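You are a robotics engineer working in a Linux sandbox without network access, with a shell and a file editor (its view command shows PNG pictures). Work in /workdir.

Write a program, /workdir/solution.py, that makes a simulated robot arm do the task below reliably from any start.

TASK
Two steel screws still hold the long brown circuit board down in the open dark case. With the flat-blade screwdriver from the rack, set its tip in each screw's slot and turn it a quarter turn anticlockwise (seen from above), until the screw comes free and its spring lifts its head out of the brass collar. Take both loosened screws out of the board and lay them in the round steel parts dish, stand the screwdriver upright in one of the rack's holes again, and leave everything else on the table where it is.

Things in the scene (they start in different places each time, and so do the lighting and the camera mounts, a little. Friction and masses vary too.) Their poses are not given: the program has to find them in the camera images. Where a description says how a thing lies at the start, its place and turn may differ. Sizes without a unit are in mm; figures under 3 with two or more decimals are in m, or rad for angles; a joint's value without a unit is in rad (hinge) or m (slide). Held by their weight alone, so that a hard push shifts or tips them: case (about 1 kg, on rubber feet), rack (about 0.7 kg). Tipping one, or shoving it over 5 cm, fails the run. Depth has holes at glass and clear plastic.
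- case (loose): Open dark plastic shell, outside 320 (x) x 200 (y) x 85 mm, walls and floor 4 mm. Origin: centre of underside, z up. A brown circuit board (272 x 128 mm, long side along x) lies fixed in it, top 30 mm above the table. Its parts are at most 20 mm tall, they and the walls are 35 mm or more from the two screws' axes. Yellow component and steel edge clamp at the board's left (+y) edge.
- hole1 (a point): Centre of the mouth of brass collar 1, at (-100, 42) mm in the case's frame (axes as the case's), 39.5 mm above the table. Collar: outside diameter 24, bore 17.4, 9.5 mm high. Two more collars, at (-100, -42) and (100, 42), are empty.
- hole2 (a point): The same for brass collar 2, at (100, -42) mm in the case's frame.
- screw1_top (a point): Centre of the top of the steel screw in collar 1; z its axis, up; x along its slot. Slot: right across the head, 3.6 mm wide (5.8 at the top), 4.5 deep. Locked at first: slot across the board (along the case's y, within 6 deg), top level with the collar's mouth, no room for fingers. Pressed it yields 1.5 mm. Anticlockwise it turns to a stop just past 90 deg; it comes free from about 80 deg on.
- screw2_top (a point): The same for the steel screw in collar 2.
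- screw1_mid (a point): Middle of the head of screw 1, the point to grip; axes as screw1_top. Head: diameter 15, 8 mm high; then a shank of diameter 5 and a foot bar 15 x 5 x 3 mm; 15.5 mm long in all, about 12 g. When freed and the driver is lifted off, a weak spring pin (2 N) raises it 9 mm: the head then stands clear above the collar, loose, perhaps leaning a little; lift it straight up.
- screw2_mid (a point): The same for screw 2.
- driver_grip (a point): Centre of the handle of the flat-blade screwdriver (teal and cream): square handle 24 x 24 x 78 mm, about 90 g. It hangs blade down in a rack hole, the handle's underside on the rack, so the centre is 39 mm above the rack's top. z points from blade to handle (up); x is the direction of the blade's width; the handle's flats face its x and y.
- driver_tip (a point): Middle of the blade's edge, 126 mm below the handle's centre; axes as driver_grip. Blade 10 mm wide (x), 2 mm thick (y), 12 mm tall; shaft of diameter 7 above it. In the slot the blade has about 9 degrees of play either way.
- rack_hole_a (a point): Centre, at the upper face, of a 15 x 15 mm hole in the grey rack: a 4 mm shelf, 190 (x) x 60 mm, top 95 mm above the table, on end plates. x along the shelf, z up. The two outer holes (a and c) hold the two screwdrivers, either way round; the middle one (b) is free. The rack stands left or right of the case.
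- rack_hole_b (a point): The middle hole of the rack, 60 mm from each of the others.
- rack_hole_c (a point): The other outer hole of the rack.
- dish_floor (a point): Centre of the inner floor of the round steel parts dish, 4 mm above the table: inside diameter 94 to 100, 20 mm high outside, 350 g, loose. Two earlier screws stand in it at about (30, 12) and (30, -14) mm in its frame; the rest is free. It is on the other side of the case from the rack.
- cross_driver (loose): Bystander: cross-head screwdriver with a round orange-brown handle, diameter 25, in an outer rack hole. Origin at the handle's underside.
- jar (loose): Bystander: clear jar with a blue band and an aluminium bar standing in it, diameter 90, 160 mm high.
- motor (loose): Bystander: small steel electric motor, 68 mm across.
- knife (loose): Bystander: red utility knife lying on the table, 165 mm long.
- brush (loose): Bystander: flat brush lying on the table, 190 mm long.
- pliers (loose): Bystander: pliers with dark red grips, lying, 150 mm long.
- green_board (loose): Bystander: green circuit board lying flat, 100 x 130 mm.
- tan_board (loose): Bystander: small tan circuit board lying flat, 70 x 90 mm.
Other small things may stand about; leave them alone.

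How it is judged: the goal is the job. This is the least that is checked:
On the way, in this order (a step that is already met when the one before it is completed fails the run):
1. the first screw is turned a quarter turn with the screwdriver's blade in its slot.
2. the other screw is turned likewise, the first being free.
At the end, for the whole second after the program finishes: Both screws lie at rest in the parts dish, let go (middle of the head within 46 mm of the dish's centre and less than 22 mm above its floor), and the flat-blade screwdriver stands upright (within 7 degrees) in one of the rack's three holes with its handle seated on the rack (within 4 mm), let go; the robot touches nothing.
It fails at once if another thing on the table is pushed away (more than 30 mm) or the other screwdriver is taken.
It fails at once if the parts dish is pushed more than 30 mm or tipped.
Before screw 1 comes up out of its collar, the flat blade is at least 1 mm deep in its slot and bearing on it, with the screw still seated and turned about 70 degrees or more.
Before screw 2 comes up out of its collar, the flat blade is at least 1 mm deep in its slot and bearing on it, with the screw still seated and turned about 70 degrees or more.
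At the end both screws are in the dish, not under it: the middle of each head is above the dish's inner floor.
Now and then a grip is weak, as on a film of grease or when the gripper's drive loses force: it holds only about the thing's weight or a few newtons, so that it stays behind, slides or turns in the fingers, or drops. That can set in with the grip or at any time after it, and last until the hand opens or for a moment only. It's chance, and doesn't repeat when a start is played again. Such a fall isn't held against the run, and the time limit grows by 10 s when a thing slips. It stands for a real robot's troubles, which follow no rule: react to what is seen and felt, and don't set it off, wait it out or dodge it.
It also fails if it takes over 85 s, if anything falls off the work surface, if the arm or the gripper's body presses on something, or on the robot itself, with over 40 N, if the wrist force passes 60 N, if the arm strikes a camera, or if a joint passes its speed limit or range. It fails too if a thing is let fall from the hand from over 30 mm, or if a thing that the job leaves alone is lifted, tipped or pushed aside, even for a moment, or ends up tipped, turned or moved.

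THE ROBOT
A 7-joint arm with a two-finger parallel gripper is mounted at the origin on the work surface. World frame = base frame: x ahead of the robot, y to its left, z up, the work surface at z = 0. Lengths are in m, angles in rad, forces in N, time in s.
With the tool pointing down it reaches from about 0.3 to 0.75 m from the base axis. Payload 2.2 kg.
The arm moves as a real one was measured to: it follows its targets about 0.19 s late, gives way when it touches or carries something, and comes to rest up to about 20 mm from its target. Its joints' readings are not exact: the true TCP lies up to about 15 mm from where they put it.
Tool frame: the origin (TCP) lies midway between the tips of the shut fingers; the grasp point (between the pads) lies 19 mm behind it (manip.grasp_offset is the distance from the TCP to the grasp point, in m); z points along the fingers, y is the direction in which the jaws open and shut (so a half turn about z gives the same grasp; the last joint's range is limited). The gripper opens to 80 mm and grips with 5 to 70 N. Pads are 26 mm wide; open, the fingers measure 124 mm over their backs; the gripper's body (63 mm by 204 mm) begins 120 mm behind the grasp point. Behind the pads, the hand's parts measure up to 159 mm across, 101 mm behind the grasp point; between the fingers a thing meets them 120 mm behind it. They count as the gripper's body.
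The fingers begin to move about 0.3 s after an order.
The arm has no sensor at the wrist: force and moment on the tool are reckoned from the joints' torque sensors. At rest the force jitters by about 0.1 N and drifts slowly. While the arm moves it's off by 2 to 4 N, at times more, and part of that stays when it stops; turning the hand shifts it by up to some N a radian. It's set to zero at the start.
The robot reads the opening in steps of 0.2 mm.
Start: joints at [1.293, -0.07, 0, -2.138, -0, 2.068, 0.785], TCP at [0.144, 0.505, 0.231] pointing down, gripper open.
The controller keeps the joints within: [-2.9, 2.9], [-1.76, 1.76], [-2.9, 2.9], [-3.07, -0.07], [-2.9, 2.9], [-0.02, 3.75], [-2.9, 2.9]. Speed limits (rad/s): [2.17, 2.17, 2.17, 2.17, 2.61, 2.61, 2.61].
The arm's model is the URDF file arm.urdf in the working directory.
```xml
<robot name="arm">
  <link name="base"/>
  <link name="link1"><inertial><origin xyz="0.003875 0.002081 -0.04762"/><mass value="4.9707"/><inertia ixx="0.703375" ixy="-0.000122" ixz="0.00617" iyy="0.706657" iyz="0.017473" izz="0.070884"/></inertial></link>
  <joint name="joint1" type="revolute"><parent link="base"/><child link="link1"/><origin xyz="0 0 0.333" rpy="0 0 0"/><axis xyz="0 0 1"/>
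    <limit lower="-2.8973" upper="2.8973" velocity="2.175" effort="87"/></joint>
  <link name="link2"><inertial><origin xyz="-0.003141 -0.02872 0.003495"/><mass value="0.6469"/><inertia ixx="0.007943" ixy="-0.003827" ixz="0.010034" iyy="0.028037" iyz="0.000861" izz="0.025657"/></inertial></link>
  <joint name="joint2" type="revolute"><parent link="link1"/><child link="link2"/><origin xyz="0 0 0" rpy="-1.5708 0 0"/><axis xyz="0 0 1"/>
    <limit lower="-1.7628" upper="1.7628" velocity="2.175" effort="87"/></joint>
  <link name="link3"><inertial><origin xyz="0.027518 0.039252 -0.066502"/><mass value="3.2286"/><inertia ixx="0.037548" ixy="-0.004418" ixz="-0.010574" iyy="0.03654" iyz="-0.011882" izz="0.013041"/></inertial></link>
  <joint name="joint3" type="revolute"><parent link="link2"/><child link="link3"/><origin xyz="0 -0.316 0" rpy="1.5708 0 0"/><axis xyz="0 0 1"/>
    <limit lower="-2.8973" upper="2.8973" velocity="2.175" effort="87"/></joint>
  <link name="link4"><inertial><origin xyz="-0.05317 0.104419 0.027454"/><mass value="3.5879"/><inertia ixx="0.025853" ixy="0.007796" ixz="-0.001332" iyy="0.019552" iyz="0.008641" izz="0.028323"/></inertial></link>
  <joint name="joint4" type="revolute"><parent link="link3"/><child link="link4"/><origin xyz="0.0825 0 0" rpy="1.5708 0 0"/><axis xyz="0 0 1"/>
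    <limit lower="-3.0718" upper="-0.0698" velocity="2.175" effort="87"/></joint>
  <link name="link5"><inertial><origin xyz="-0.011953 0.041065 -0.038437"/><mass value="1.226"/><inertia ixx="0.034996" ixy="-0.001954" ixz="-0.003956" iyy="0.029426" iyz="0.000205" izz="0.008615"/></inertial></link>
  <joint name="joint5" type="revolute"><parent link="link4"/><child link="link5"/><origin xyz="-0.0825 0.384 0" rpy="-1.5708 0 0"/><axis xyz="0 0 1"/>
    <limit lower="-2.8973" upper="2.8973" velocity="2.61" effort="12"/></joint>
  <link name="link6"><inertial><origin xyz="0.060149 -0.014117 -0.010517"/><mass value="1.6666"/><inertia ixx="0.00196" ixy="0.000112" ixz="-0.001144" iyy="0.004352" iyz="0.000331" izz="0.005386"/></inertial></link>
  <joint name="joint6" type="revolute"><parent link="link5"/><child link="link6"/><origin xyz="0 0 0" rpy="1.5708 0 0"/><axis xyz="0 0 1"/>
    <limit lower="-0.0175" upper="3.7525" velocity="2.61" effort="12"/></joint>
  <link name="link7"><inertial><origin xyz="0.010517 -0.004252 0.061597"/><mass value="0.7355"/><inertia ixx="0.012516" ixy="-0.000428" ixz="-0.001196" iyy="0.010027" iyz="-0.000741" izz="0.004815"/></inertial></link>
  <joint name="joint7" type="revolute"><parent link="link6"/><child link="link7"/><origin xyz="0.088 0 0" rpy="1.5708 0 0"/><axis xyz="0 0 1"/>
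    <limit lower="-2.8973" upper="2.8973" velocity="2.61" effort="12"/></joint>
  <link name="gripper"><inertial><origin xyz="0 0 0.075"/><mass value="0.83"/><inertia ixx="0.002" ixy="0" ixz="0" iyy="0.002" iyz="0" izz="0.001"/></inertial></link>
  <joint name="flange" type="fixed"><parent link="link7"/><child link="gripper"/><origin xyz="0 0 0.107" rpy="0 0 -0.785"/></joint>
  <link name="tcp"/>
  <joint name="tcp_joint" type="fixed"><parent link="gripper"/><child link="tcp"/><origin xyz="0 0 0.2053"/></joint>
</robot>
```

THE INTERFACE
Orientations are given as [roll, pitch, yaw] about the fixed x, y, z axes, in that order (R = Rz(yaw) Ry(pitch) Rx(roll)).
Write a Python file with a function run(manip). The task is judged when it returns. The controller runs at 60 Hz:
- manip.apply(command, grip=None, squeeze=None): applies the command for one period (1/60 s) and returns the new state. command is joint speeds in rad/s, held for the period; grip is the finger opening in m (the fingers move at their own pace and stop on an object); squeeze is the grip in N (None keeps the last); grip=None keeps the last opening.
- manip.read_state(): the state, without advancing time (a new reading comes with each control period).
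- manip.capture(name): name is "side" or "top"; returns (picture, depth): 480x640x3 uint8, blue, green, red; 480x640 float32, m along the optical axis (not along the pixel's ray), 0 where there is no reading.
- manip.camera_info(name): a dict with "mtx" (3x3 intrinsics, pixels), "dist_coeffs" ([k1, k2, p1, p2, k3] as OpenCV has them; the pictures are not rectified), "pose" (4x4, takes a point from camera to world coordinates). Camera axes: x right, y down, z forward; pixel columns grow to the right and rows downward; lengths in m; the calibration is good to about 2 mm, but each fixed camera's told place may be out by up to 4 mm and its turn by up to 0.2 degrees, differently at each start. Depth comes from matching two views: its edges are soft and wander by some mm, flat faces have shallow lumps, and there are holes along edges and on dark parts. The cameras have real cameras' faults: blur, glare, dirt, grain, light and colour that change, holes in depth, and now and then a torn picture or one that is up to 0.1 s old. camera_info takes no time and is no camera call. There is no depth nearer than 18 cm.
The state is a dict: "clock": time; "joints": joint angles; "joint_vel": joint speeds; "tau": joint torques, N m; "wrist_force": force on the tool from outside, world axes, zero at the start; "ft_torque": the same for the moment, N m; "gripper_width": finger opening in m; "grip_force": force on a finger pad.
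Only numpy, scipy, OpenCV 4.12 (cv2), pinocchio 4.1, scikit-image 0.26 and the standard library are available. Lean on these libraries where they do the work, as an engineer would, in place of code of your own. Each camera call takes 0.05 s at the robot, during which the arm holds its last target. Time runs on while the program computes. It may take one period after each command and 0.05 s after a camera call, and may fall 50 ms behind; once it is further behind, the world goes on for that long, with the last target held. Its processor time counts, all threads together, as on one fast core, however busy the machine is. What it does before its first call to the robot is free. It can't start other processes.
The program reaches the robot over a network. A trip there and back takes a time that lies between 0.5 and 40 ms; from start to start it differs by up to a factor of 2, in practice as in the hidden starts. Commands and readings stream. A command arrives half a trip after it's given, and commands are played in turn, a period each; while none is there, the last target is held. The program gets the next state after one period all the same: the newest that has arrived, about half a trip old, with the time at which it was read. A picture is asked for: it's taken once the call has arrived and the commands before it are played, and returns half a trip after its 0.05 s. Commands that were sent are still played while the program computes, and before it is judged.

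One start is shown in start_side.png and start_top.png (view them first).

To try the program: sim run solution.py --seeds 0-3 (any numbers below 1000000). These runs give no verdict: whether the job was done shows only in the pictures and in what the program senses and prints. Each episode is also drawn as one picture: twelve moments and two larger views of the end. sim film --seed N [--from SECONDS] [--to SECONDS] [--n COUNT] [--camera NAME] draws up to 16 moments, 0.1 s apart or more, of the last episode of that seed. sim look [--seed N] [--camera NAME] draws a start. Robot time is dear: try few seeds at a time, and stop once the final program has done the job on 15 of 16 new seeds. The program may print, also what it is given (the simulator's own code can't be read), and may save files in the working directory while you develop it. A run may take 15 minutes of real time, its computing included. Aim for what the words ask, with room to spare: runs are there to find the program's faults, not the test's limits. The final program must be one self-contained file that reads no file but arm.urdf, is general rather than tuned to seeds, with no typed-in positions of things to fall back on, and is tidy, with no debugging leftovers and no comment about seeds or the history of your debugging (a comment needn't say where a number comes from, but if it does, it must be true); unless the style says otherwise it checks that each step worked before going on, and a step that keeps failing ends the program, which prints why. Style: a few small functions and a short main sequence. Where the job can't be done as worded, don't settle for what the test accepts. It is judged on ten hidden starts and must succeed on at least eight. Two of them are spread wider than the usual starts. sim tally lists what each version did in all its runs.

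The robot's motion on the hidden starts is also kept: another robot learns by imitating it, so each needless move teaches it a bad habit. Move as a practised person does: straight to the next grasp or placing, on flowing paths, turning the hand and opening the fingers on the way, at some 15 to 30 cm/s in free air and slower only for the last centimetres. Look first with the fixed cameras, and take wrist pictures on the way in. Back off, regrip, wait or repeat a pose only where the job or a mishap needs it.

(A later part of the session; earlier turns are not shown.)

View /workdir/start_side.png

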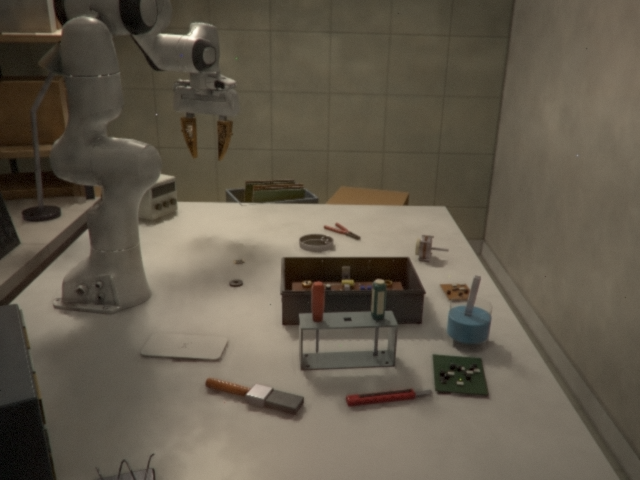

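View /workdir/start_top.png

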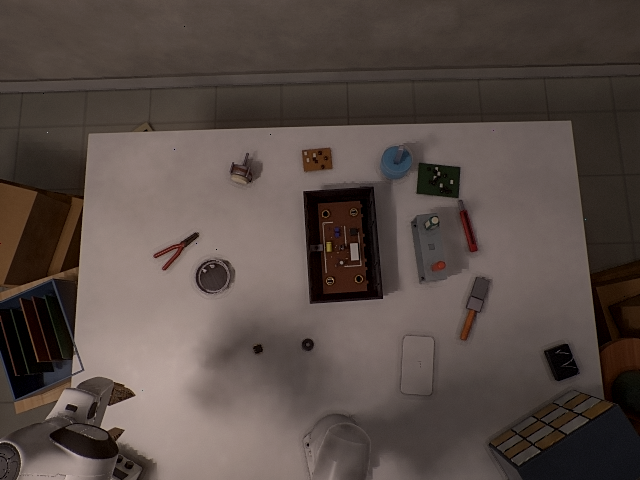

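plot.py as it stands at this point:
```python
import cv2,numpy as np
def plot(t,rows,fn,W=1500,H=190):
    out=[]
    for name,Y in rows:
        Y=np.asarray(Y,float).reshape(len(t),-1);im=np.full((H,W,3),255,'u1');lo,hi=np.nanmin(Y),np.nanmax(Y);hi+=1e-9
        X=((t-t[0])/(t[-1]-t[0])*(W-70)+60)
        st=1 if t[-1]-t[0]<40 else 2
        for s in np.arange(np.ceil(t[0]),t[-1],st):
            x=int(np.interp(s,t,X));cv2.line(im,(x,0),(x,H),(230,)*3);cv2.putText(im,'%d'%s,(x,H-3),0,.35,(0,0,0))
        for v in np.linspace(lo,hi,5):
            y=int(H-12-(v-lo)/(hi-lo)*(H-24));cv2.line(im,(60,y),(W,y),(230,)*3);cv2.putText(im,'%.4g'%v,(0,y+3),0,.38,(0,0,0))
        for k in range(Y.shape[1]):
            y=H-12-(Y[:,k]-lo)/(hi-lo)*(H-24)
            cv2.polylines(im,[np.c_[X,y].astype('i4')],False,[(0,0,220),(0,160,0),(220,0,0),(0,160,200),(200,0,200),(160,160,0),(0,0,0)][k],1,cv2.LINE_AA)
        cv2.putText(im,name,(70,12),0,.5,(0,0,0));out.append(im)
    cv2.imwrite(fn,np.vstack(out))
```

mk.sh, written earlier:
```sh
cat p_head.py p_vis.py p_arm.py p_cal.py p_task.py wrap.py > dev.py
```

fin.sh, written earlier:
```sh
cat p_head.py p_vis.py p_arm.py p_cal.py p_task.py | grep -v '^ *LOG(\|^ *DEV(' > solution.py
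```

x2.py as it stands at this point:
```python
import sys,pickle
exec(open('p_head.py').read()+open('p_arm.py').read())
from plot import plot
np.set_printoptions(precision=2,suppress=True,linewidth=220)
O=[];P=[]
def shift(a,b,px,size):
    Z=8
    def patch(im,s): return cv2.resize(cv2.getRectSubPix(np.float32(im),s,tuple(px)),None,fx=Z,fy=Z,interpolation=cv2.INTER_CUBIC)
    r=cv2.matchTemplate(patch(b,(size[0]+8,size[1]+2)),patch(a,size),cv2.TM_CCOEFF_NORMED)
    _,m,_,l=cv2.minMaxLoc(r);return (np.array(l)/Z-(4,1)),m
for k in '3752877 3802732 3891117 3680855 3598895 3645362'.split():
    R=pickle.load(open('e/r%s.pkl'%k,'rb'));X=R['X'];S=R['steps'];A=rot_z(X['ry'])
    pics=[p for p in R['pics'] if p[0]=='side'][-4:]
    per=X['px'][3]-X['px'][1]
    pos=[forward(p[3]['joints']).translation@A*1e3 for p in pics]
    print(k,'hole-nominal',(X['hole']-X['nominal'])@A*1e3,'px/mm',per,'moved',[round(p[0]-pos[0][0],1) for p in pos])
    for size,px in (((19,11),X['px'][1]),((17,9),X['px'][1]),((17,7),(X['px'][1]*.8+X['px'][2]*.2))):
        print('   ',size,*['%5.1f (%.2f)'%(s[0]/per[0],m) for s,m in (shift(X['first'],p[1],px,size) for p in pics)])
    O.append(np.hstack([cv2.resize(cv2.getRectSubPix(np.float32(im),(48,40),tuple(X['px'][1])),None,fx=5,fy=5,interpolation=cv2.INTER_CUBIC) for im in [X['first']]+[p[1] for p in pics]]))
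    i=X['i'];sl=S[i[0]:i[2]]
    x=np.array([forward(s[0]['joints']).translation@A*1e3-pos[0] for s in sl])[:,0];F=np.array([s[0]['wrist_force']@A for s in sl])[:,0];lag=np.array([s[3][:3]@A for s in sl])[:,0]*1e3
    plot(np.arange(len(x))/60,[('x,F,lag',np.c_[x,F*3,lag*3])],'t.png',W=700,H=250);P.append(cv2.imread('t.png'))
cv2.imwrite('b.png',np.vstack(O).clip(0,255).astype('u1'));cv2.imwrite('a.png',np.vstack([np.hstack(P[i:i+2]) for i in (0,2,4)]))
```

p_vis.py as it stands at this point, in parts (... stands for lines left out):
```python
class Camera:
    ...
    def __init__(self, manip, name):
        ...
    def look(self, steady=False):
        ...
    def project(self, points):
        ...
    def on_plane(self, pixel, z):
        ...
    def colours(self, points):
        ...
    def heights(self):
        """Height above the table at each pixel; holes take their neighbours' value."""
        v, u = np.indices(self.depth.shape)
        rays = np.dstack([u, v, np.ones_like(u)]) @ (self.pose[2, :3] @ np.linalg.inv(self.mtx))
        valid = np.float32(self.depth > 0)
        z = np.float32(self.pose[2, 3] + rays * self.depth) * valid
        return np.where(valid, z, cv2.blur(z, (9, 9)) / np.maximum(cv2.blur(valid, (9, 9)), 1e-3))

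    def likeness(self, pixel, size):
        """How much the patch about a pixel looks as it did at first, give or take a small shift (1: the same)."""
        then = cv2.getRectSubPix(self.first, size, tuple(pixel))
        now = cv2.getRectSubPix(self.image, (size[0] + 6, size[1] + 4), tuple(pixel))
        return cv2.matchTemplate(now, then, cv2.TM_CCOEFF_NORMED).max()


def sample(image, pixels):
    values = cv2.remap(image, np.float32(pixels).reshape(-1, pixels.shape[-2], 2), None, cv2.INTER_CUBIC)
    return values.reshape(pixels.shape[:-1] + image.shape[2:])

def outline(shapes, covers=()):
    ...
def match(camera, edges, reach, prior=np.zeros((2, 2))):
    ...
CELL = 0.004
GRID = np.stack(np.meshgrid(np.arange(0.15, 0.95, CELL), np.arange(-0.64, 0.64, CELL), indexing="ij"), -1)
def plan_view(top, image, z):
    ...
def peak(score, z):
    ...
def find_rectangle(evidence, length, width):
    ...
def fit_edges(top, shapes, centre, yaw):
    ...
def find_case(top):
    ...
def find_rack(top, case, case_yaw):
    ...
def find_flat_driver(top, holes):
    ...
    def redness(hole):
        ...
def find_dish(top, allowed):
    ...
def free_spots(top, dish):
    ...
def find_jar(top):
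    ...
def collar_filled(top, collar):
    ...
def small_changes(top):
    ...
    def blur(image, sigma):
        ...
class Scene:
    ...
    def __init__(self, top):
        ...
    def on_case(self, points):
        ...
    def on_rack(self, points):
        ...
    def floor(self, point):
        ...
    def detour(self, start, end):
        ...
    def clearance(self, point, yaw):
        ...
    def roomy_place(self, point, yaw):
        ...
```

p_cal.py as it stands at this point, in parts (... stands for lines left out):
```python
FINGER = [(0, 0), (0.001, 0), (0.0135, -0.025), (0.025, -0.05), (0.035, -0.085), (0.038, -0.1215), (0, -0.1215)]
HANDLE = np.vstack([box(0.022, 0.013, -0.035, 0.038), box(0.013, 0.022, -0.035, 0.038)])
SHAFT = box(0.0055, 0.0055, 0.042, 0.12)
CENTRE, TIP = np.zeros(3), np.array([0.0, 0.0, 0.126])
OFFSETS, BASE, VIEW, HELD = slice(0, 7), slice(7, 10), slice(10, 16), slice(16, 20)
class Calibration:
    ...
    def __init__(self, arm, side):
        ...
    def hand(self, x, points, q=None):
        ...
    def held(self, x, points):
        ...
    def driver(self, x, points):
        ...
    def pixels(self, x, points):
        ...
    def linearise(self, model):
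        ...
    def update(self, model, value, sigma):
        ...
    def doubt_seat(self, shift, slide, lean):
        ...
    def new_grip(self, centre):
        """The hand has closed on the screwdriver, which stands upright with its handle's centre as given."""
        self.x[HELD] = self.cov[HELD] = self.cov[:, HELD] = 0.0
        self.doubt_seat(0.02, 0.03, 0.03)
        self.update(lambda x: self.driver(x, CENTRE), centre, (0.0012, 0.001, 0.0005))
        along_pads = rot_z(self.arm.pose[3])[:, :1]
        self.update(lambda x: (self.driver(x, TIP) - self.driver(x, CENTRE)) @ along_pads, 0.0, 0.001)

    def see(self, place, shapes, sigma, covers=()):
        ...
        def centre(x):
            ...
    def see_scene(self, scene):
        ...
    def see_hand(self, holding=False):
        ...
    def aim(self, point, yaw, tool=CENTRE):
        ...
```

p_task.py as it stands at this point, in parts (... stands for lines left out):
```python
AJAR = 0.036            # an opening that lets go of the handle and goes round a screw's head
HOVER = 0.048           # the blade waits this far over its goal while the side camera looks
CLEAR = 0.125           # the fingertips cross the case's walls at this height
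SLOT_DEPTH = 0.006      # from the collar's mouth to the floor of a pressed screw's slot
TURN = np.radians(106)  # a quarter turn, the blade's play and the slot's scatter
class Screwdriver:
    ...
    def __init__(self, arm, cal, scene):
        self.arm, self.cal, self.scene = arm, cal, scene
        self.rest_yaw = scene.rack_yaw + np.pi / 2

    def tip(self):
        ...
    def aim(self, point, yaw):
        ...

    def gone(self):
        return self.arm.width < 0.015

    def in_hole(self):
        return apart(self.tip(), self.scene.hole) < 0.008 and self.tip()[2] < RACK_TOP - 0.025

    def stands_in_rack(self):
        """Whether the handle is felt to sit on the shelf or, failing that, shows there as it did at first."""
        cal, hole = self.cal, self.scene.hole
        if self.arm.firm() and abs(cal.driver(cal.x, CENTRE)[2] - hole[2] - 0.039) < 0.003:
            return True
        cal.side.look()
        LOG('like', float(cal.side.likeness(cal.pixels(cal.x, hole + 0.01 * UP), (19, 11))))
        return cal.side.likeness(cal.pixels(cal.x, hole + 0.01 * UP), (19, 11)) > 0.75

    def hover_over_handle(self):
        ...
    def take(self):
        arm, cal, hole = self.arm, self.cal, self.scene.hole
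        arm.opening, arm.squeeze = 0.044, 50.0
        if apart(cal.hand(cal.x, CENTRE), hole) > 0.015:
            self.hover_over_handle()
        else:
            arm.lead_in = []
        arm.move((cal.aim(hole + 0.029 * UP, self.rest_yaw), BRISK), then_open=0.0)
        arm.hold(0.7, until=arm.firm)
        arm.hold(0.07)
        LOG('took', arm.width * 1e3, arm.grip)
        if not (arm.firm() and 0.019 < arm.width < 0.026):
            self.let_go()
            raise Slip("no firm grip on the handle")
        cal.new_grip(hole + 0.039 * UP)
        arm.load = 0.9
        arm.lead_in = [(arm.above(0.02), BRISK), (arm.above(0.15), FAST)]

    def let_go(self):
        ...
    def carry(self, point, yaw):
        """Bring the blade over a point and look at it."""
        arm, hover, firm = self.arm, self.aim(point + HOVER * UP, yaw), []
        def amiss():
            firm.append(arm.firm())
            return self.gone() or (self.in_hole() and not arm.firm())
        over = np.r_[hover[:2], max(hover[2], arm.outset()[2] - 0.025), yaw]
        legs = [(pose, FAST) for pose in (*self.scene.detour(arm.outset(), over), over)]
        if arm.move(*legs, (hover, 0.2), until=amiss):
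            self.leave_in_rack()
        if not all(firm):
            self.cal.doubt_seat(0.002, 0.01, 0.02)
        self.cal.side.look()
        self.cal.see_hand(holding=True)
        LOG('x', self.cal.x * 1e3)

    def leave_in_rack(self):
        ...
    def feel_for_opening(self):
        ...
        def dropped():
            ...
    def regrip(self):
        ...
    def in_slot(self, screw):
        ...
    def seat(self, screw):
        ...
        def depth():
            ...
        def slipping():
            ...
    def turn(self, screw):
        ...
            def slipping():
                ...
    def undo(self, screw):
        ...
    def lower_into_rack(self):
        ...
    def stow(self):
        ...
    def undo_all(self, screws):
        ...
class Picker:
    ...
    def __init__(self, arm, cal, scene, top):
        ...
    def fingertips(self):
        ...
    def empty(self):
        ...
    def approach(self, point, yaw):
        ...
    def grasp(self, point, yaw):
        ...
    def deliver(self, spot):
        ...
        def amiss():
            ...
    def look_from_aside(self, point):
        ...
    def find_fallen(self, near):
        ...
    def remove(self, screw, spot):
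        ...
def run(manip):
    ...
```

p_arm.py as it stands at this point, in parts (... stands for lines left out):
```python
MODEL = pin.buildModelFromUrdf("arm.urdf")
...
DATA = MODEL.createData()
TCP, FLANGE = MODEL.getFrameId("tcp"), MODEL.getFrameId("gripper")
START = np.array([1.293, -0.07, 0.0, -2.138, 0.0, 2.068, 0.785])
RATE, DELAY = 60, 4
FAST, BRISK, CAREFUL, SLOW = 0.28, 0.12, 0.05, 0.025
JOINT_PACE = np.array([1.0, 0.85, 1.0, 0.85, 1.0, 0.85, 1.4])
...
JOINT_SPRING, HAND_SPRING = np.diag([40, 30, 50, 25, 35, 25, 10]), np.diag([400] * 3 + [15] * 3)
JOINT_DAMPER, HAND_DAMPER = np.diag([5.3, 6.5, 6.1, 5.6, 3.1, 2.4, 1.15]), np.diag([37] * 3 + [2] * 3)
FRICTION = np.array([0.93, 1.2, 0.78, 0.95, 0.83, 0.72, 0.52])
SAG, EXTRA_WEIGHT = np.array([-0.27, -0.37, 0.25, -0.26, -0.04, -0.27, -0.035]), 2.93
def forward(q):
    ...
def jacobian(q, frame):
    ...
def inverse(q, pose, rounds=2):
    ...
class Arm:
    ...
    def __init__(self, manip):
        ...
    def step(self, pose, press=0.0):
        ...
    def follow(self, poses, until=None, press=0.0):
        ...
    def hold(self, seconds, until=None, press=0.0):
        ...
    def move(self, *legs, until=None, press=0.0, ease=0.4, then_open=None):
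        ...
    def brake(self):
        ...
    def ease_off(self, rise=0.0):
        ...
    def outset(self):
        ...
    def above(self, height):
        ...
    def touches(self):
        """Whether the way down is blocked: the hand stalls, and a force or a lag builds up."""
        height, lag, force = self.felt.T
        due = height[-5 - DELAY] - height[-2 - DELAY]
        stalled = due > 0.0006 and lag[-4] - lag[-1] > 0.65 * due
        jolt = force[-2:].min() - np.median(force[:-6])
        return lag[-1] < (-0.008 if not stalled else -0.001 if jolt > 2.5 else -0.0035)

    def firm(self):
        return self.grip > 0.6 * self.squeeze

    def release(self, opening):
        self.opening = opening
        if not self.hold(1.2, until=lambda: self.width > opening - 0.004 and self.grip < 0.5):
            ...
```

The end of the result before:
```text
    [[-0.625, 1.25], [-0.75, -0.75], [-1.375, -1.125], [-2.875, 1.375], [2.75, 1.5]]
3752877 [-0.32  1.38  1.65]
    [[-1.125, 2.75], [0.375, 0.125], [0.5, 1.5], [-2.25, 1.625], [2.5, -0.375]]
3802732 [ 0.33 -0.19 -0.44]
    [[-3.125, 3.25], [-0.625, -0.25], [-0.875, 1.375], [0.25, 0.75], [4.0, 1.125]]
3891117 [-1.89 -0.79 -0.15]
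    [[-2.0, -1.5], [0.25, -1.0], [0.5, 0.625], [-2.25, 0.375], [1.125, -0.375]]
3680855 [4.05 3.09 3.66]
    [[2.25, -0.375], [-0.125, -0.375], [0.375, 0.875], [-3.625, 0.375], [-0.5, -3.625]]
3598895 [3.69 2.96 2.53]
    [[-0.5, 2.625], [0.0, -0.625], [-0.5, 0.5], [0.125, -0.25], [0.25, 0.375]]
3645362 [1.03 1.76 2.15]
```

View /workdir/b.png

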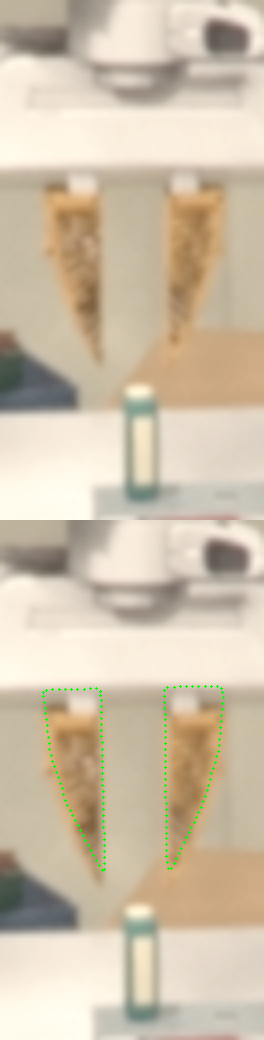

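```bash
cd /workdir && cat > x4.py <<'E'
import sys,pickle,glob,os
exec(open('p_head.py').read()+open('p_vis.py').read()+open('p_arm.py').read()+open('p_cal.py').read())
np.set_printoptions(precision=1,suppress=True,linewidth=220)
LG=[]
def LOG(*a,pic=None):
    if a[0]=='see': LG.append((a[1],pic[1]))
class M:
    def __init__(s,R): s.R=R;s.i=0
    def camera_info(s,n): return s.R['info'][n]
    def capture(s,n):
        p=s.R['pics'][s.i];s.i+=1;assert p[0]==n;s.st=p[3];return p[1],(np.float32(p[2]) if p[2] is not None else None)
class A: pass
T=dict(zip('3752877 3802732 3891117 3680855 3598895 3645362'.split(),(.3,-.6,1.7,-3.4,-3.5,-.7)))
def sh(self,mode):
    fingers = [np.array([(x, sign * (self.arm.width / 2 + y), z) for y, z in FINGER for x in (-0.013, 0.013)]) for sign in (1, -1)]
    if mode==0: self.see(self.hand, fingers, (0.35, 0.6), fingers)
    if mode==1: self.see(self.hand, fingers, (0.35, 0.6), fingers+[box(.04,.19,-.2,-.112)])
    if mode==2: self.see(self.hand, fingers+[box(.04,.2,-.16,-.139)], (0.35, 0.6), fingers+[box(.08,.22,-.2,-.155)])
O=[]
fs=sorted(glob.glob('e/r*.pkl'),key=os.path.getmtime)[-26:]
for f in fs:
    k=f[3:-4];R=pickle.load(open(f,'rb'));out=[];row=[]
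    for mode in (0,1,2):
        LG.clear()
        m=M(R);top,side=Camera(m,'top'),Camera(m,'side');arm=A();arm.joints=m.st['joints'];arm.width=m.st['gripper_width'];arm.pose=[0,0,0,START[0]]
        if mode==0: sc=Scene(top)
        cal=Calibration(arm,side);cal.see_scene(sc)
        sh(cal,mode);side.look();arm.joints=m.st['joints'];arm.width=m.st['gripper_width'];sh(cal,mode)
        h=cal.hand(cal.x,CENTRE)-forward(arm.joints).translation
        s='%s%s %s'%(LG[2][0],LG[3][0],h*1e3)
        if k in T:
            P=LG[3][1];c=np.round((P.min(0)+P.max(0))/2);sz=np.array((90,90));Z=3
            im=cv2.resize(cv2.getRectSubPix(side.image,(90,90),tuple(map(float,c))),None,fx=Z,fy=Z,interpolation=cv2.INTER_CUBIC).clip(0,255).astype('u1')
            for u in (P-c+sz/2)*Z: cv2.circle(im,(int(u[0]),int(u[1])),0,(0,255,0),-1)
            row.append(im)
            side.look();arm.joints=m.st['joints'];s+=' E%.1f'%(((cal.hand(cal.x,CENTRE)-sc.hole)@rot_z(sc.rack_yaw))[0]*1e3-T[k])
        out.append(s.ljust(54))
    if row: O.append(np.vstack(row))
    print(k,'L' if sc.hole[1]>0 else 'R',*out)
cv2.imwrite('b.png',np.hstack(O))
E
python x4.py
```

View /workdir/b.png

```text
3564883 L [-1.6  2. ][-0.1  0.4] [-4.6 -2.9 -4.5]                [-1.8  0.8][0.  0.1] [-4.7 -1.  -1.8]                  [-1.8  1.1][0.  0.1] [-4.8 -1.5 -2.5]                 
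3767021 R [-3.2  1.8][-0.2  0.2] [-9.2 -2.1 -3.6]                [-2.8 -0.5][-0.2 -0.4] [-7.5  1.3  1.4]                [-2.9 -0.6][-0.1 -0.2] [-7.6  1.4  1.5]               
3856261 R [-1.1  2.2][0.  0.4] [-3.1 -3.2 -4.8]                  [-2.  -1.5][-0.2 -0.4] [-5.6  2.4  3.1]                [-1.1  1.9][-0.1  0.2] [-3.3 -2.6 -3.9]               
3604226 R [-2.4  0. ][-0.1 -0.1] [-6.6  0.3  0. ]                [-2.5 -0.5][ 0.  -0.1] [-6.7  1.   1. ]                [-2.4 -0.2][-0.1  0. ] [-6.5  0.6  0.4]               
3632236 L [-2.6  1.5][0.5 0.9] [-6.3  0.6 -3.8]                  [-2.6  0.6][ 0.4 -0.4] [-5.5  3.  -0.7]                [-2.6  1. ][0.4 0.6] [-6.1  1.5 -2.6]                 
3728567 L [-0.6  0.5][0.4 0.8] [-1.2 -0.6 -1.8]                  [-0.8  0. ][0.2 0. ] [-1.1  1.   0.1]                  [-0.8 -0.1][0.2 0.4] [-1.1  0.7 -0.2]                 
3559183 L [-2.1  0.9][-0.1  0.2] [-5.6  1.9 -2.3]                [-2.1  0.4][-0.2  0.2] [-5.5  2.4 -1.2]                [-2.   0.9][-0.1  0.4] [-5.4  1.6 -2.4]               
3593997 R [-2.4  1.4][2.5 0.8] [ 2.5  4.1 -3.9]                  [-2.4  0.9][2.2 1.4] [ 2.6  3.1 -3.4]                  [-2.4  1. ][ 2.  -1.9] [ 2.2  6.4 -0.7]               
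3457879 R [-2.8  1. ][2.  1.1] [ 0.7  2.6 -2.6]                  [-3.4 -1.1][1.2 2.5] [1.1 1.1 0.1]                     [-2.9  0.8][ 1.8 -0.4] [ 0.6  4.4 -1.1]               
3834931 L [-1.   0.4][0.4 1.6] [-2.1 -0.7 -3. ]                  [-1.1 -0.5][0.1 1.1] [-1.9  0.9 -0.4]                  [-1.1 -0.2][0.2 2.2] [-2.3 -0.6 -2.6]                 
3888975 R [-2.   1.4][ 2.9 -0.9] [ 3.3  5.6 -2.3]                [-2.1  0.2][2.6 0.9] [ 3.8  3.4 -1.6]                  [-2.1 -0.6][2.  0.6] [3.6 3.3 0.4]                    
3477415 L [-3.9  1.9][-0.2  1. ] [-11.2   0.3  -4.9]             [-3.9  1.4][-0.4 -0.9] [-10.6   2.9  -1.9]             [-3.9  1.2][-0.4 -0.8] [-10.4   2.9  -1.7]            
3647931 R [-4.4  1.1][0.2 0. ] [-2.2  5.4 -2.2]                  [-4.5  0.4][0.  0.6] [-1.9  4.5 -1.3]                  [-4.4  0.5][-0.2 -0.6] [-2.3  5.5 -0.4]               
3718268 R [-4.9  1.1][-0.1  0.9] [-2.4  7.4 -3.2]                [-4.9  0.2][-0.4 -2.6] [-1.1 10.8  2.5]                [-4.9  0.1][-0.5  0.9] [-2.   7.  -0.9]               
3555807 R [-3.9  0.9][1.1 0.1] [-0.2  5.3 -2.2]                  [-3.9  0.8][1.1 0.5] [-0.1  4.8 -2.2]                  [-3.8  0.4][ 0.9 -0.2] [-0.1  5.3 -0.9]               
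3584844 L [-1.9  1.8][ 0.6 -0.6] [-3.7  2.  -2.7]                [-1.9  1.1][ 0.4 -0.1] [-3.9  1.8 -2.1]                [-1.9  1.4][ 0.4 -1.1] [-3.8  2.8 -1.4]               
3800277 R [-2.1  1. ][ 3.6 -0.5] [ 4.8  6.2 -2.2]                [-2.1  0.6][3.5 0.9] [ 4.8  4.6 -2.7]                  [-2.   0.2][ 3.2 -0.2] [ 5.   5.5 -0.8]               
3896966 R [-2.2  0.6][1.6 0.9] [ 1.   2.7 -2. ]                  [-2.1  0.8][1.8 0.5] [ 1.2  3.1 -2. ]                  [-2.1  0.2][1.5 0.6] [ 1.2  2.8 -1.2]                 
3687505 L [-2.4  1.1][-0.1 -0.1] [-6.8  0.8 -2.2]                [-2.4  0.2][-0.4  0.4] [-6.9  1.3 -1.1]                [-2.4  0. ][-0.4 -0.1] [-6.5  2.2  0. ]               
3879731 R [-2.   1.4][2.8 0.5] [ 2.7  4.6 -3.8]                  [-2.   0.4][2.2 1.9] [ 2.6  2.7 -3. ]                  [-2.  -0.1][2.  1.6] [ 2.7  3.  -1.7]                 
3752877 R [-3.   1.5][2.  1.4] [ 0.5  4.9 -5.1] E-0.3            [-3.   1.2][2.  1.9] [ 0.6  4.4 -5.1] E-0.2            [-3.  1.][1.8 1.6] [ 0.5  4.7 -4.3] E-0.3             
3680855 L [-2.   0.2][ 1.1 -0.2] [-2.3  2.3  0.2] E4.0           [-1.9  1.1][ 1.1 -3.9] [-3.   3.9  1. ] E3.2           [-1.9 -0.4][1.  0.1] [-1.9  2.4  0.9] E4.5            
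3891117 R [0.1 0.9][3.6 1.1] [ 5.9  0.8 -3. ] E-1.9              [ 0.1 -0.4][3.  1.2] [ 6.1  0.3 -0.6] E-1.6            [ 0.1 -0.5][ 2.9 -0.1] [6.3 1.9 0.9] E-0.9            
3802732 R [-2.1  1.8][ 2.9 -0.4] [ 2.2  4.5 -3. ] E0.3           [-2.1  1.6][2.9 0.4] [ 2.3  3.5 -3.3] E0.3             [-2.1  1.4][ 2.2 -2. ] [ 1.7  6.1 -1. ] E0.1          
3645362 L [-0.1 -0.1][0.2 0.4] [ 0.2 -0.1 -0.1] E1.0             [-0.2 -0.9][0.1 0.4] [0.2 0.9 1.4] E1.1                [-0.2 -0.6][0.2 0. ] [0.4 1.  1.4] E1.3               
3598895 L [-3.4  0.4][-0.5 -3.6] [-7.5  7.4  2.2] E3.7           [-3.5  0.1][-0.5 -1.9] [-8.   7.1  1.9] E3.1           [-3.4 -0.2][-1.  0.] [-9.1  4.8  0.3] E1.8
```

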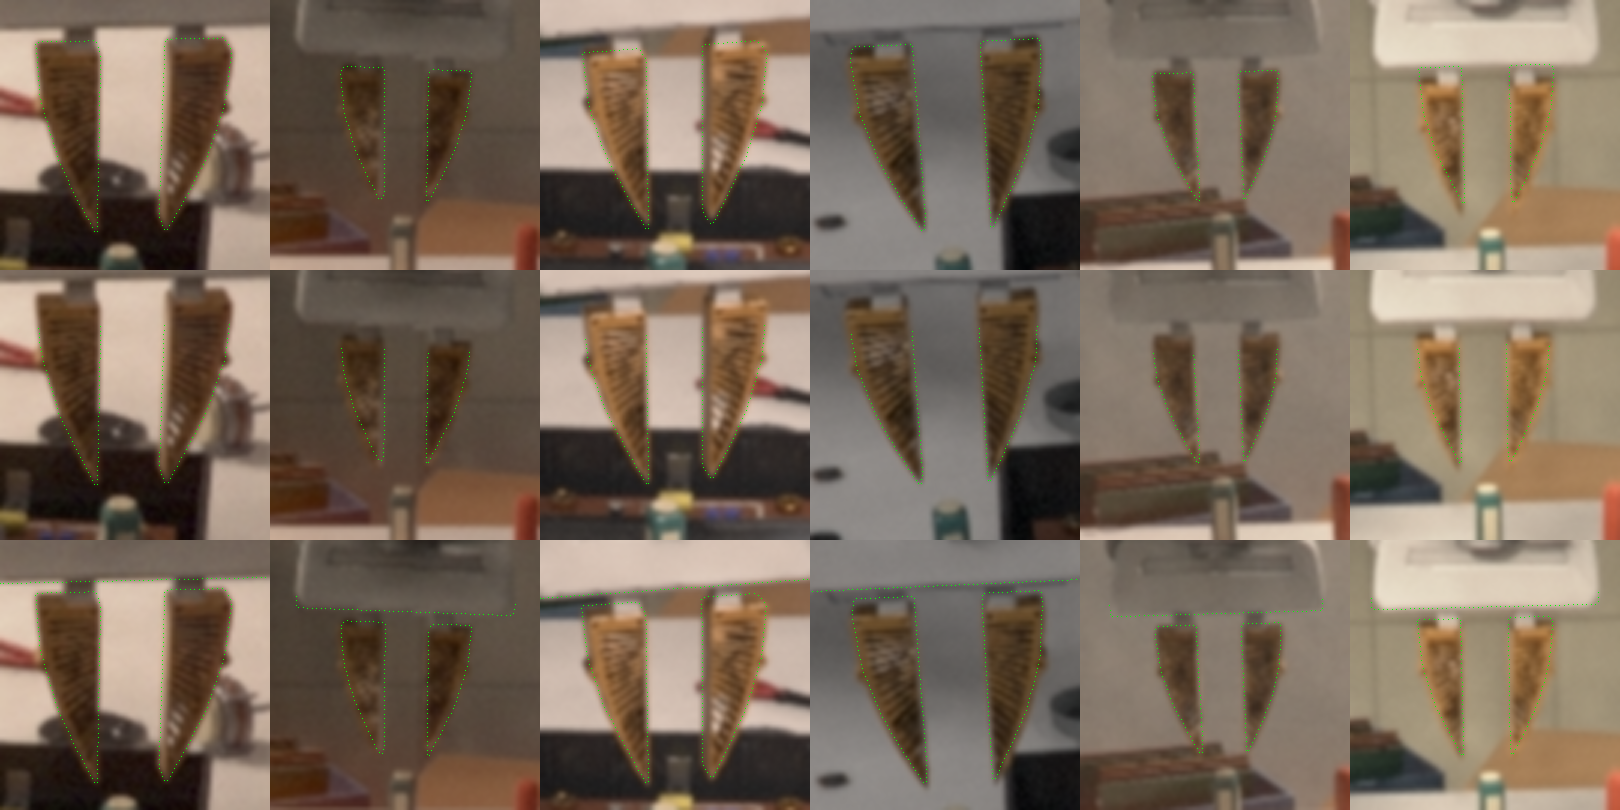

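```bash
cd /workdir && cat rep.py mk.sh fin.sh; cat > ed.py <<'E'
from rep import *
rep('p_vis.py',('''    def likeness(self, pixel, size):
        """How much the patch about a pixel looks as it did at first, give or take a small shift (1: the same)."""
        then = cv2.getRectSubPix(self.first, size, tuple(pixel))
        now = cv2.getRectSubPix(self.image, (size[0] + 6, size[1] + 4), tuple(pixel))
        return cv2.matchTemplate(now, then, cv2.TM_CCOEFF_NORMED).max()
''','''    def find_again(self, pixel):
        """How far the first picture's patch about a pixel has shifted, and how alike it still is (1: the same)."""
        then, now = (cv2.resize(cv2.getRectSubPix(image, size, tuple(pixel)), None, None, 8, 8, cv2.INTER_CUBIC)
                     for image, size in ((self.first, (19, 11)), (self.image, (25, 15))))
        _, likeness, _, corner = cv2.minMaxLoc(cv2.matchTemplate(now, then, cv2.TM_CCOEFF_NORMED))
        return np.array(corner) / 8 - (3, 2), likeness
'''))
rep('p_cal.py',("centre, (0.0012, 0.001, 0.0005))","centre, (0.0008, 0.001, 0.0005))"))
rep('p_task.py',('''        self.rest_yaw = scene.rack_yaw + np.pi / 2
''','''        self.rest_yaw = scene.rack_yaw + np.pi / 2
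        self.ways_out = []  # places in the hole's mouth through which to try drawing the blade
'''),
('''    def stands_in_rack(self):
''','''    def look_at_handle(self):
        """How far along the shelf the handle's foot is from where it stood at first; None if it is not there."""
        cal, foot, along = self.cal, self.scene.hole + 0.01 * UP, rot_z(self.scene.rack_yaw)[:, 0]
        here, aside = cal.pixels(cal.x, np.array([foot, foot + 0.001 * along]))
        cal.side.look()
        shift, likeness = cal.side.find_again(here)
        LOG('handle', shift[0] / (aside - here)[0], float(likeness))
        return np.clip(shift[0] / (aside - here)[0], -4, 4) * 0.001 * along if likeness > 0.75 else None

    def stands_in_rack(self):
'''),
('''        cal, hole = self.cal, self.scene.hole
        if self.arm.firm() and abs(cal.driver(cal.x, CENTRE)[2] - hole[2] - 0.039) < 0.003:
            return True
        cal.side.look()
        LOG('like', float(cal.side.likeness(cal.pixels(cal.x, hole + 0.01 * UP), (19, 11))))
        return cal.side.likeness(cal.pixels(cal.x, hole + 0.01 * UP), (19, 11)) > 0.75
''','''        gap = self.cal.driver(self.cal.x, CENTRE)[2] - RACK_TOP - 0.039
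        return (self.arm.firm() and abs(gap) < 0.003) or self.look_at_handle() is not None
'''),
('''        cal.new_grip(hole + 0.039 * UP)
        arm.load = 0.9
        arm.lead_in = [(arm.above(0.02), BRISK), (arm.above(0.15), FAST)]
''','''        dragged = self.look_at_handle()
        dragged = CENTRE if dragged is None else dragged
        cal.new_grip(hole + 0.039 * UP + dragged)
        middle, across = cal.driver(cal.x, CENTRE) - 0.039 * UP - dragged, rot_z(arm.pose[3])[:, 1]
        self.ways_out = [middle + aside * across for aside in (0.0, 0.0025, -0.0025)]
        arm.load = 0.9
        self.draw_out()

    def draw_out(self):
        """Plan the lift. It is slow where the blade's shoulders pass the shelf: they clear it by only 2.5 mm."""
        mouth, yaw = self.ways_out.pop(0), self.arm.pose[3]
        self.arm.lead_in = [(self.aim(mouth + height * UP, yaw), speed) for height, speed in
                            ((-0.072, BRISK), (-0.028, 0.2), (-0.008, CAREFUL), (0.063, FAST))
                            if mouth[2] + height > self.tip()[2]]

    def snagged(self):
        depth = RACK_TOP - self.tip()[2]
        return apart(self.tip(), self.scene.hole) < 0.008 and 0.007 < depth < 0.021 and self.arm.held_back()
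'''),
('''            return self.gone() or (self.in_hole() and not arm.firm())
''','''            return self.gone() or (self.in_hole() and not arm.firm()) or self.snagged()
'''),
('''        if arm.move(*legs, (hover, 0.2), until=amiss):
            self.leave_in_rack()
''','''        while arm.move(*legs, (hover, 0.2), until=amiss):
            LOG('stopped', self.snagged(), (self.tip() - self.scene.hole) * 1e3, arm.lag[:3] * 1e3)
            if not self.snagged():
                self.leave_in_rack()
            arm.ease_off(-0.018)
            if not self.ways_out:
                self.leave_in_rack()
            self.draw_out()
'''))
rep('p_arm.py',('''    def firm(self):''','''    def held_back(self):
        """Whether the way up is blocked."""
        _, lag, force = self.felt.T
        return False

    def firm(self):'''))
E
python ed.py && sh mk.sh && cat > x5.py <<'E'

_dr = Screwdriver.draw_out
def _d(s):
    if len(s.ways_out) == 3 and OFF: s.ways_out = [w + rot_z(s.arm.pose[3])[:, 1] * OFF * (1 if s.scene.case_yaw > 0 else -1) for w in s.ways_out]
    _dr(s)
Screwdriver.draw_out = _d
def _run(manip):
    top, side = Camera(manip, "top"), Camera(manip, "side")
    arm = Arm(manip)
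    scene, cal = Scene(top), Calibration(arm, side)
    cal.see_scene(scene); cal.see_hand()
    d = Screwdriver(arm, cal, scene); d.take(); _R['X'] = dict(i=len(_R['steps']))
    arm.move(until=lambda: arm.pose[2] > .124 + .083); arm.move((arm.above(-.02), .1))
OFF = 0.0036
E
cat dev.py x5.py > dev3.py; sim run dev3.py --seeds 100-102 2>&1 | grep -v "^$\|drawn"
```

```text
def rep(f,*pairs):
    s=open(f).read()
    for a,b in pairs:
        assert a in s,(f,a);s=s.replace(a,b)
    open(f,'w').write(s)
def cut(f,a,b,new):
    s=open(f).read();i=s.index(a);j=s.index(b,i) if b else len(s);open(f,'w').write(s[:i]+new+s[j:])
cat p_head.py p_vis.py p_arm.py p_cal.py p_task.py wrap.py > dev.py
cat p_head.py p_vis.py p_arm.py p_cal.py p_task.py | grep -v '^ *LOG(\|^ *DEV(' > solution.py
seed 100: ran (8.92 s, 0.37 s of it while the program computed)
  peaks (forces smoothed over 0.04 s; joint_speed as a share of its limit): {'wrist_N': 5.74, 'joint_speed': 0.43}
  printed:
    KEY 3752877
    5.97 took 22.464 49.747
    6.02 handle 0.253 0.992
seed 101: ran (8.55 s, 0.35 s of it while the program computed)
  peaks (forces smoothed over 0.04 s; joint_speed as a share of its limit): {'wrist_N': 2.56, 'joint_speed': 0.37}
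  printed:
    KEY 3802732
    5.58 took 22.464 49.999
    5.63 handle -0.771 0.989
    5.70 WEAK 27.911
seed 102: ran (8.56 s, 0.35 s of it while the program computed)
  peaks (forces smoothed over 0.04 s; joint_speed as a share of its limit): {'wrist_N': 6.82, 'joint_speed': 0.36}
  printed:
    KEY 3891117
    5.58 took 21.840 49.993
    5.64 handle 1.368 0.986
3 run
```

```bash
cd /workdir && cat > x6.py <<'E'
import sys,pickle
exec(open('p_head.py').read()+open('p_arm.py').read())
from plot import plot
P=[]
for k in sys.argv[1:]:
    R=pickle.load(open('e/r%s.pkl'%k,'rb'));S=R['steps'];t=np.array([s[0]['clock'] for s in S])
    t0=float([l for l in R['log'] if ' handle' in l][0].split()[0]);i=np.searchsorted(t,t0);sl=S[i:i+int(60*3.6)]
    z=np.array([forward(s[0]['joints']).translation[2] for s in sl])*1e3;z-=z[0]
    F=np.array([s[0]['wrist_force'][2] for s in sl]);lag=np.array([s[3][:3] for s in sl])*1e3
    plot(np.arange(len(z))/60,[(k+' z',z.clip(0,100)),('v',np.gradient(z)*60),('Fz',F),('lag',lag)],'t.png',W=640,H=200);P.append(cv2.imread('t.png'))
cv2.imwrite('a.png',np.hstack(P))
E
python x6.py 3752877 3802732 3891117
```

View /workdir/a.png

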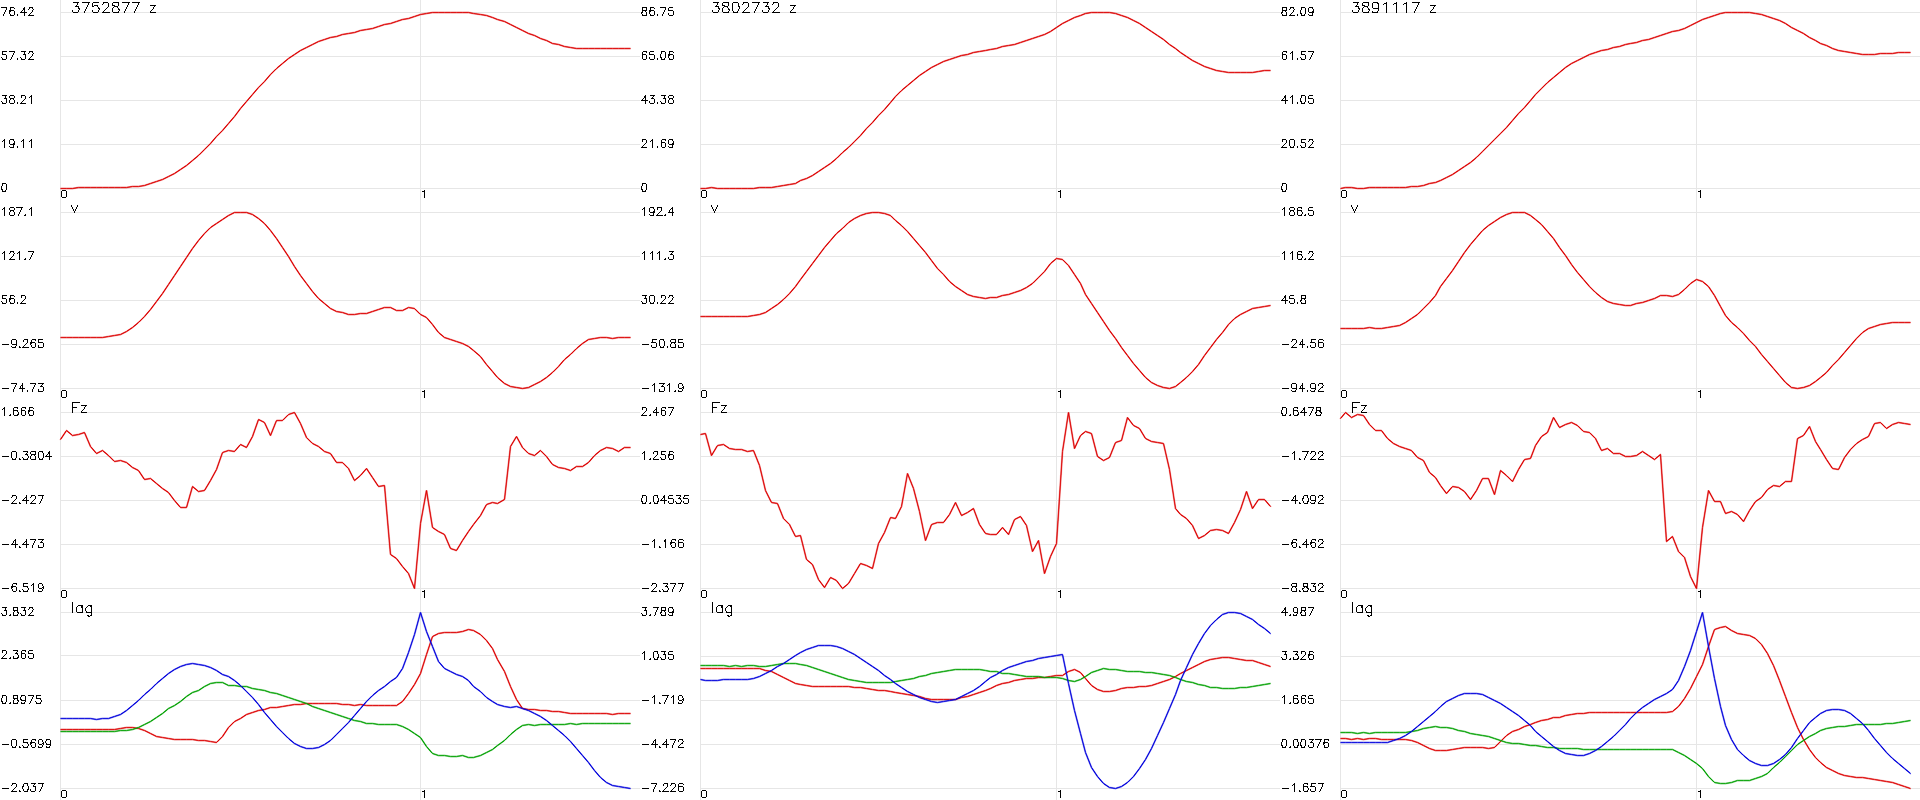

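```bash
cd /workdir && cat > ed.py <<'E'
from rep import *
rep('p_arm.py',('''        """Whether the way up is blocked."""
        _, lag, force = self.felt.T
        return False
''','''        """Whether something has just caught on the way up."""
        _, lag, force = self.felt.T
        return np.median(force[-7:-2]) - force[-2:].max() > 2.2 or lag[-1] > 0.004
'''))
rep('p_task.py',("(-0.008, CAREFUL), (0.063, FAST))","(-0.006, CAREFUL), (0.063, FAST))"),("0.007 < depth < 0.021","0.008 < depth < 0.021"),
('''        """How far along the shelf the handle's foot is from where it stood at first; None if it is not there."""''','''        """Whether the handle's foot shows on the shelf, and its shift along the shelf since the first picture."""'''),
('''        return np.clip(shift[0] / (aside - here)[0], -4, 4) * 0.001 * along if likeness > 0.75 else None
''','''        return likeness > 0.75, np.clip(shift[0] / (aside - here)[0], -4, 4) * 0.001 * along
'''),
("self.look_at_handle() is not None","self.look_at_handle()[0]"),
('''        dragged = self.look_at_handle()
        dragged = CENTRE if dragged is None else dragged
''','''        seen, shift = self.look_at_handle()
        dragged = shift * seen  # by the closing jaws, off the middle of the hole
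'''))
E
python ed.py && sh mk.sh && sed -i 's/^    arm.move(until=lambda.*/    d.carry(scene.screws[0], scene.case_yaw)/' x5.py && cat dev.py x5.py > dev3.py; sim run dev3.py --seeds 102-104 2>&1 | grep -v "^$\|drawn";  python x6.py 3891117 3680855 3598895; sim tally | tail -3
```

View /workdir/a.png

```text
seed 102: ran (12.17 s, 0.34 s of it while the program computed)
  peaks (forces smoothed over 0.04 s; joint_speed as a share of its limit): {'wrist_N': 6.39, 'joint_speed': 0.36}
  printed:
    Traceback (most recent call last):
      File "/workdir/dev3.py", line 969, in run
        try: _run(_M(m))
             ~~~~^^^^^^^
      File "/workdir/dev3.py", line 997, in _run
        d.carry(scene.screws[0], scene.case_yaw)
        ~~~~~~~^^^^^^^^^^^^^^^^^^^^^^^^^^^^^^^^^
      File "/workdir/dev3.py", line 668, in carry
        self.leave_in_rack()
        ~~~~~~~~~~~~~~~~~~^^
      File "/workdir/dev3.py", line 685, in leave_in_rack
        raise Slip("the screwdriver keeps slipping out of the grip")
    program.Slip: the screwdriver keeps slipping out of the grip
    
    KEY 3891117
    5.58 took 21.840 49.992
    5.63 handle 1.368 0.986
    6.60 stopped True [  1.498   0.909 -14.248] [ 1.318 -0.258  2.035]
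    7.52 stopped True [  1.691   0.476 -14.421] [-1.378 -0.325 -0.342]
    8.45 stopped True [  2.544   0.662 -14.383] [2.889 0.473 1.37 ]
    9.18 carry stopped 21.840 49.992 [  4.816   2.011 -32.036]
    10.42 lowered [  0.469   0.404 -87.065]
seed 103: ran (9.93 s, 0.34 s of it while the program computed)
  peaks (forces smoothed over 0.04 s; joint_speed as a share of its limit): {'wrist_N': 5.95, 'joint_speed': 0.34}
  printed:
    KEY 3680855
    4.22 took 21.840 49.956
    4.28 handle -2.960 0.886
    5.22 stopped True [ -1.566   0.84  -15.084] [-1.553 -0.465  1.121]
seed 104: ran (8.61 s, 0.33 s of it while the program computed)
  peaks (forces smoothed over 0.04 s; joint_speed as a share of its limit): {'wrist_N': 3.04, 'joint_speed': 0.54}
  printed:
    KEY 3598895
    4.34 took 21.840 49.955
    4.39 handle -3.903 0.906
3 run
version 18, dev3.py: 6 runs, on seeds 100-105; peak wrist force 3 N, highest fall 0 mm, largest shift of a thing to be left alone 2 mm
version 19, dev3.py: 3 runs, on seeds 100-102; peak wrist force 7 N, highest fall 0 mm, largest shift of a thing to be left alone 3 mm
version 20, dev3.py: 3 runs, on seeds 102-104; peak wrist force 6 N, highest fall 0 mm, largest shift of a thing to be left alone 4 mm
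```

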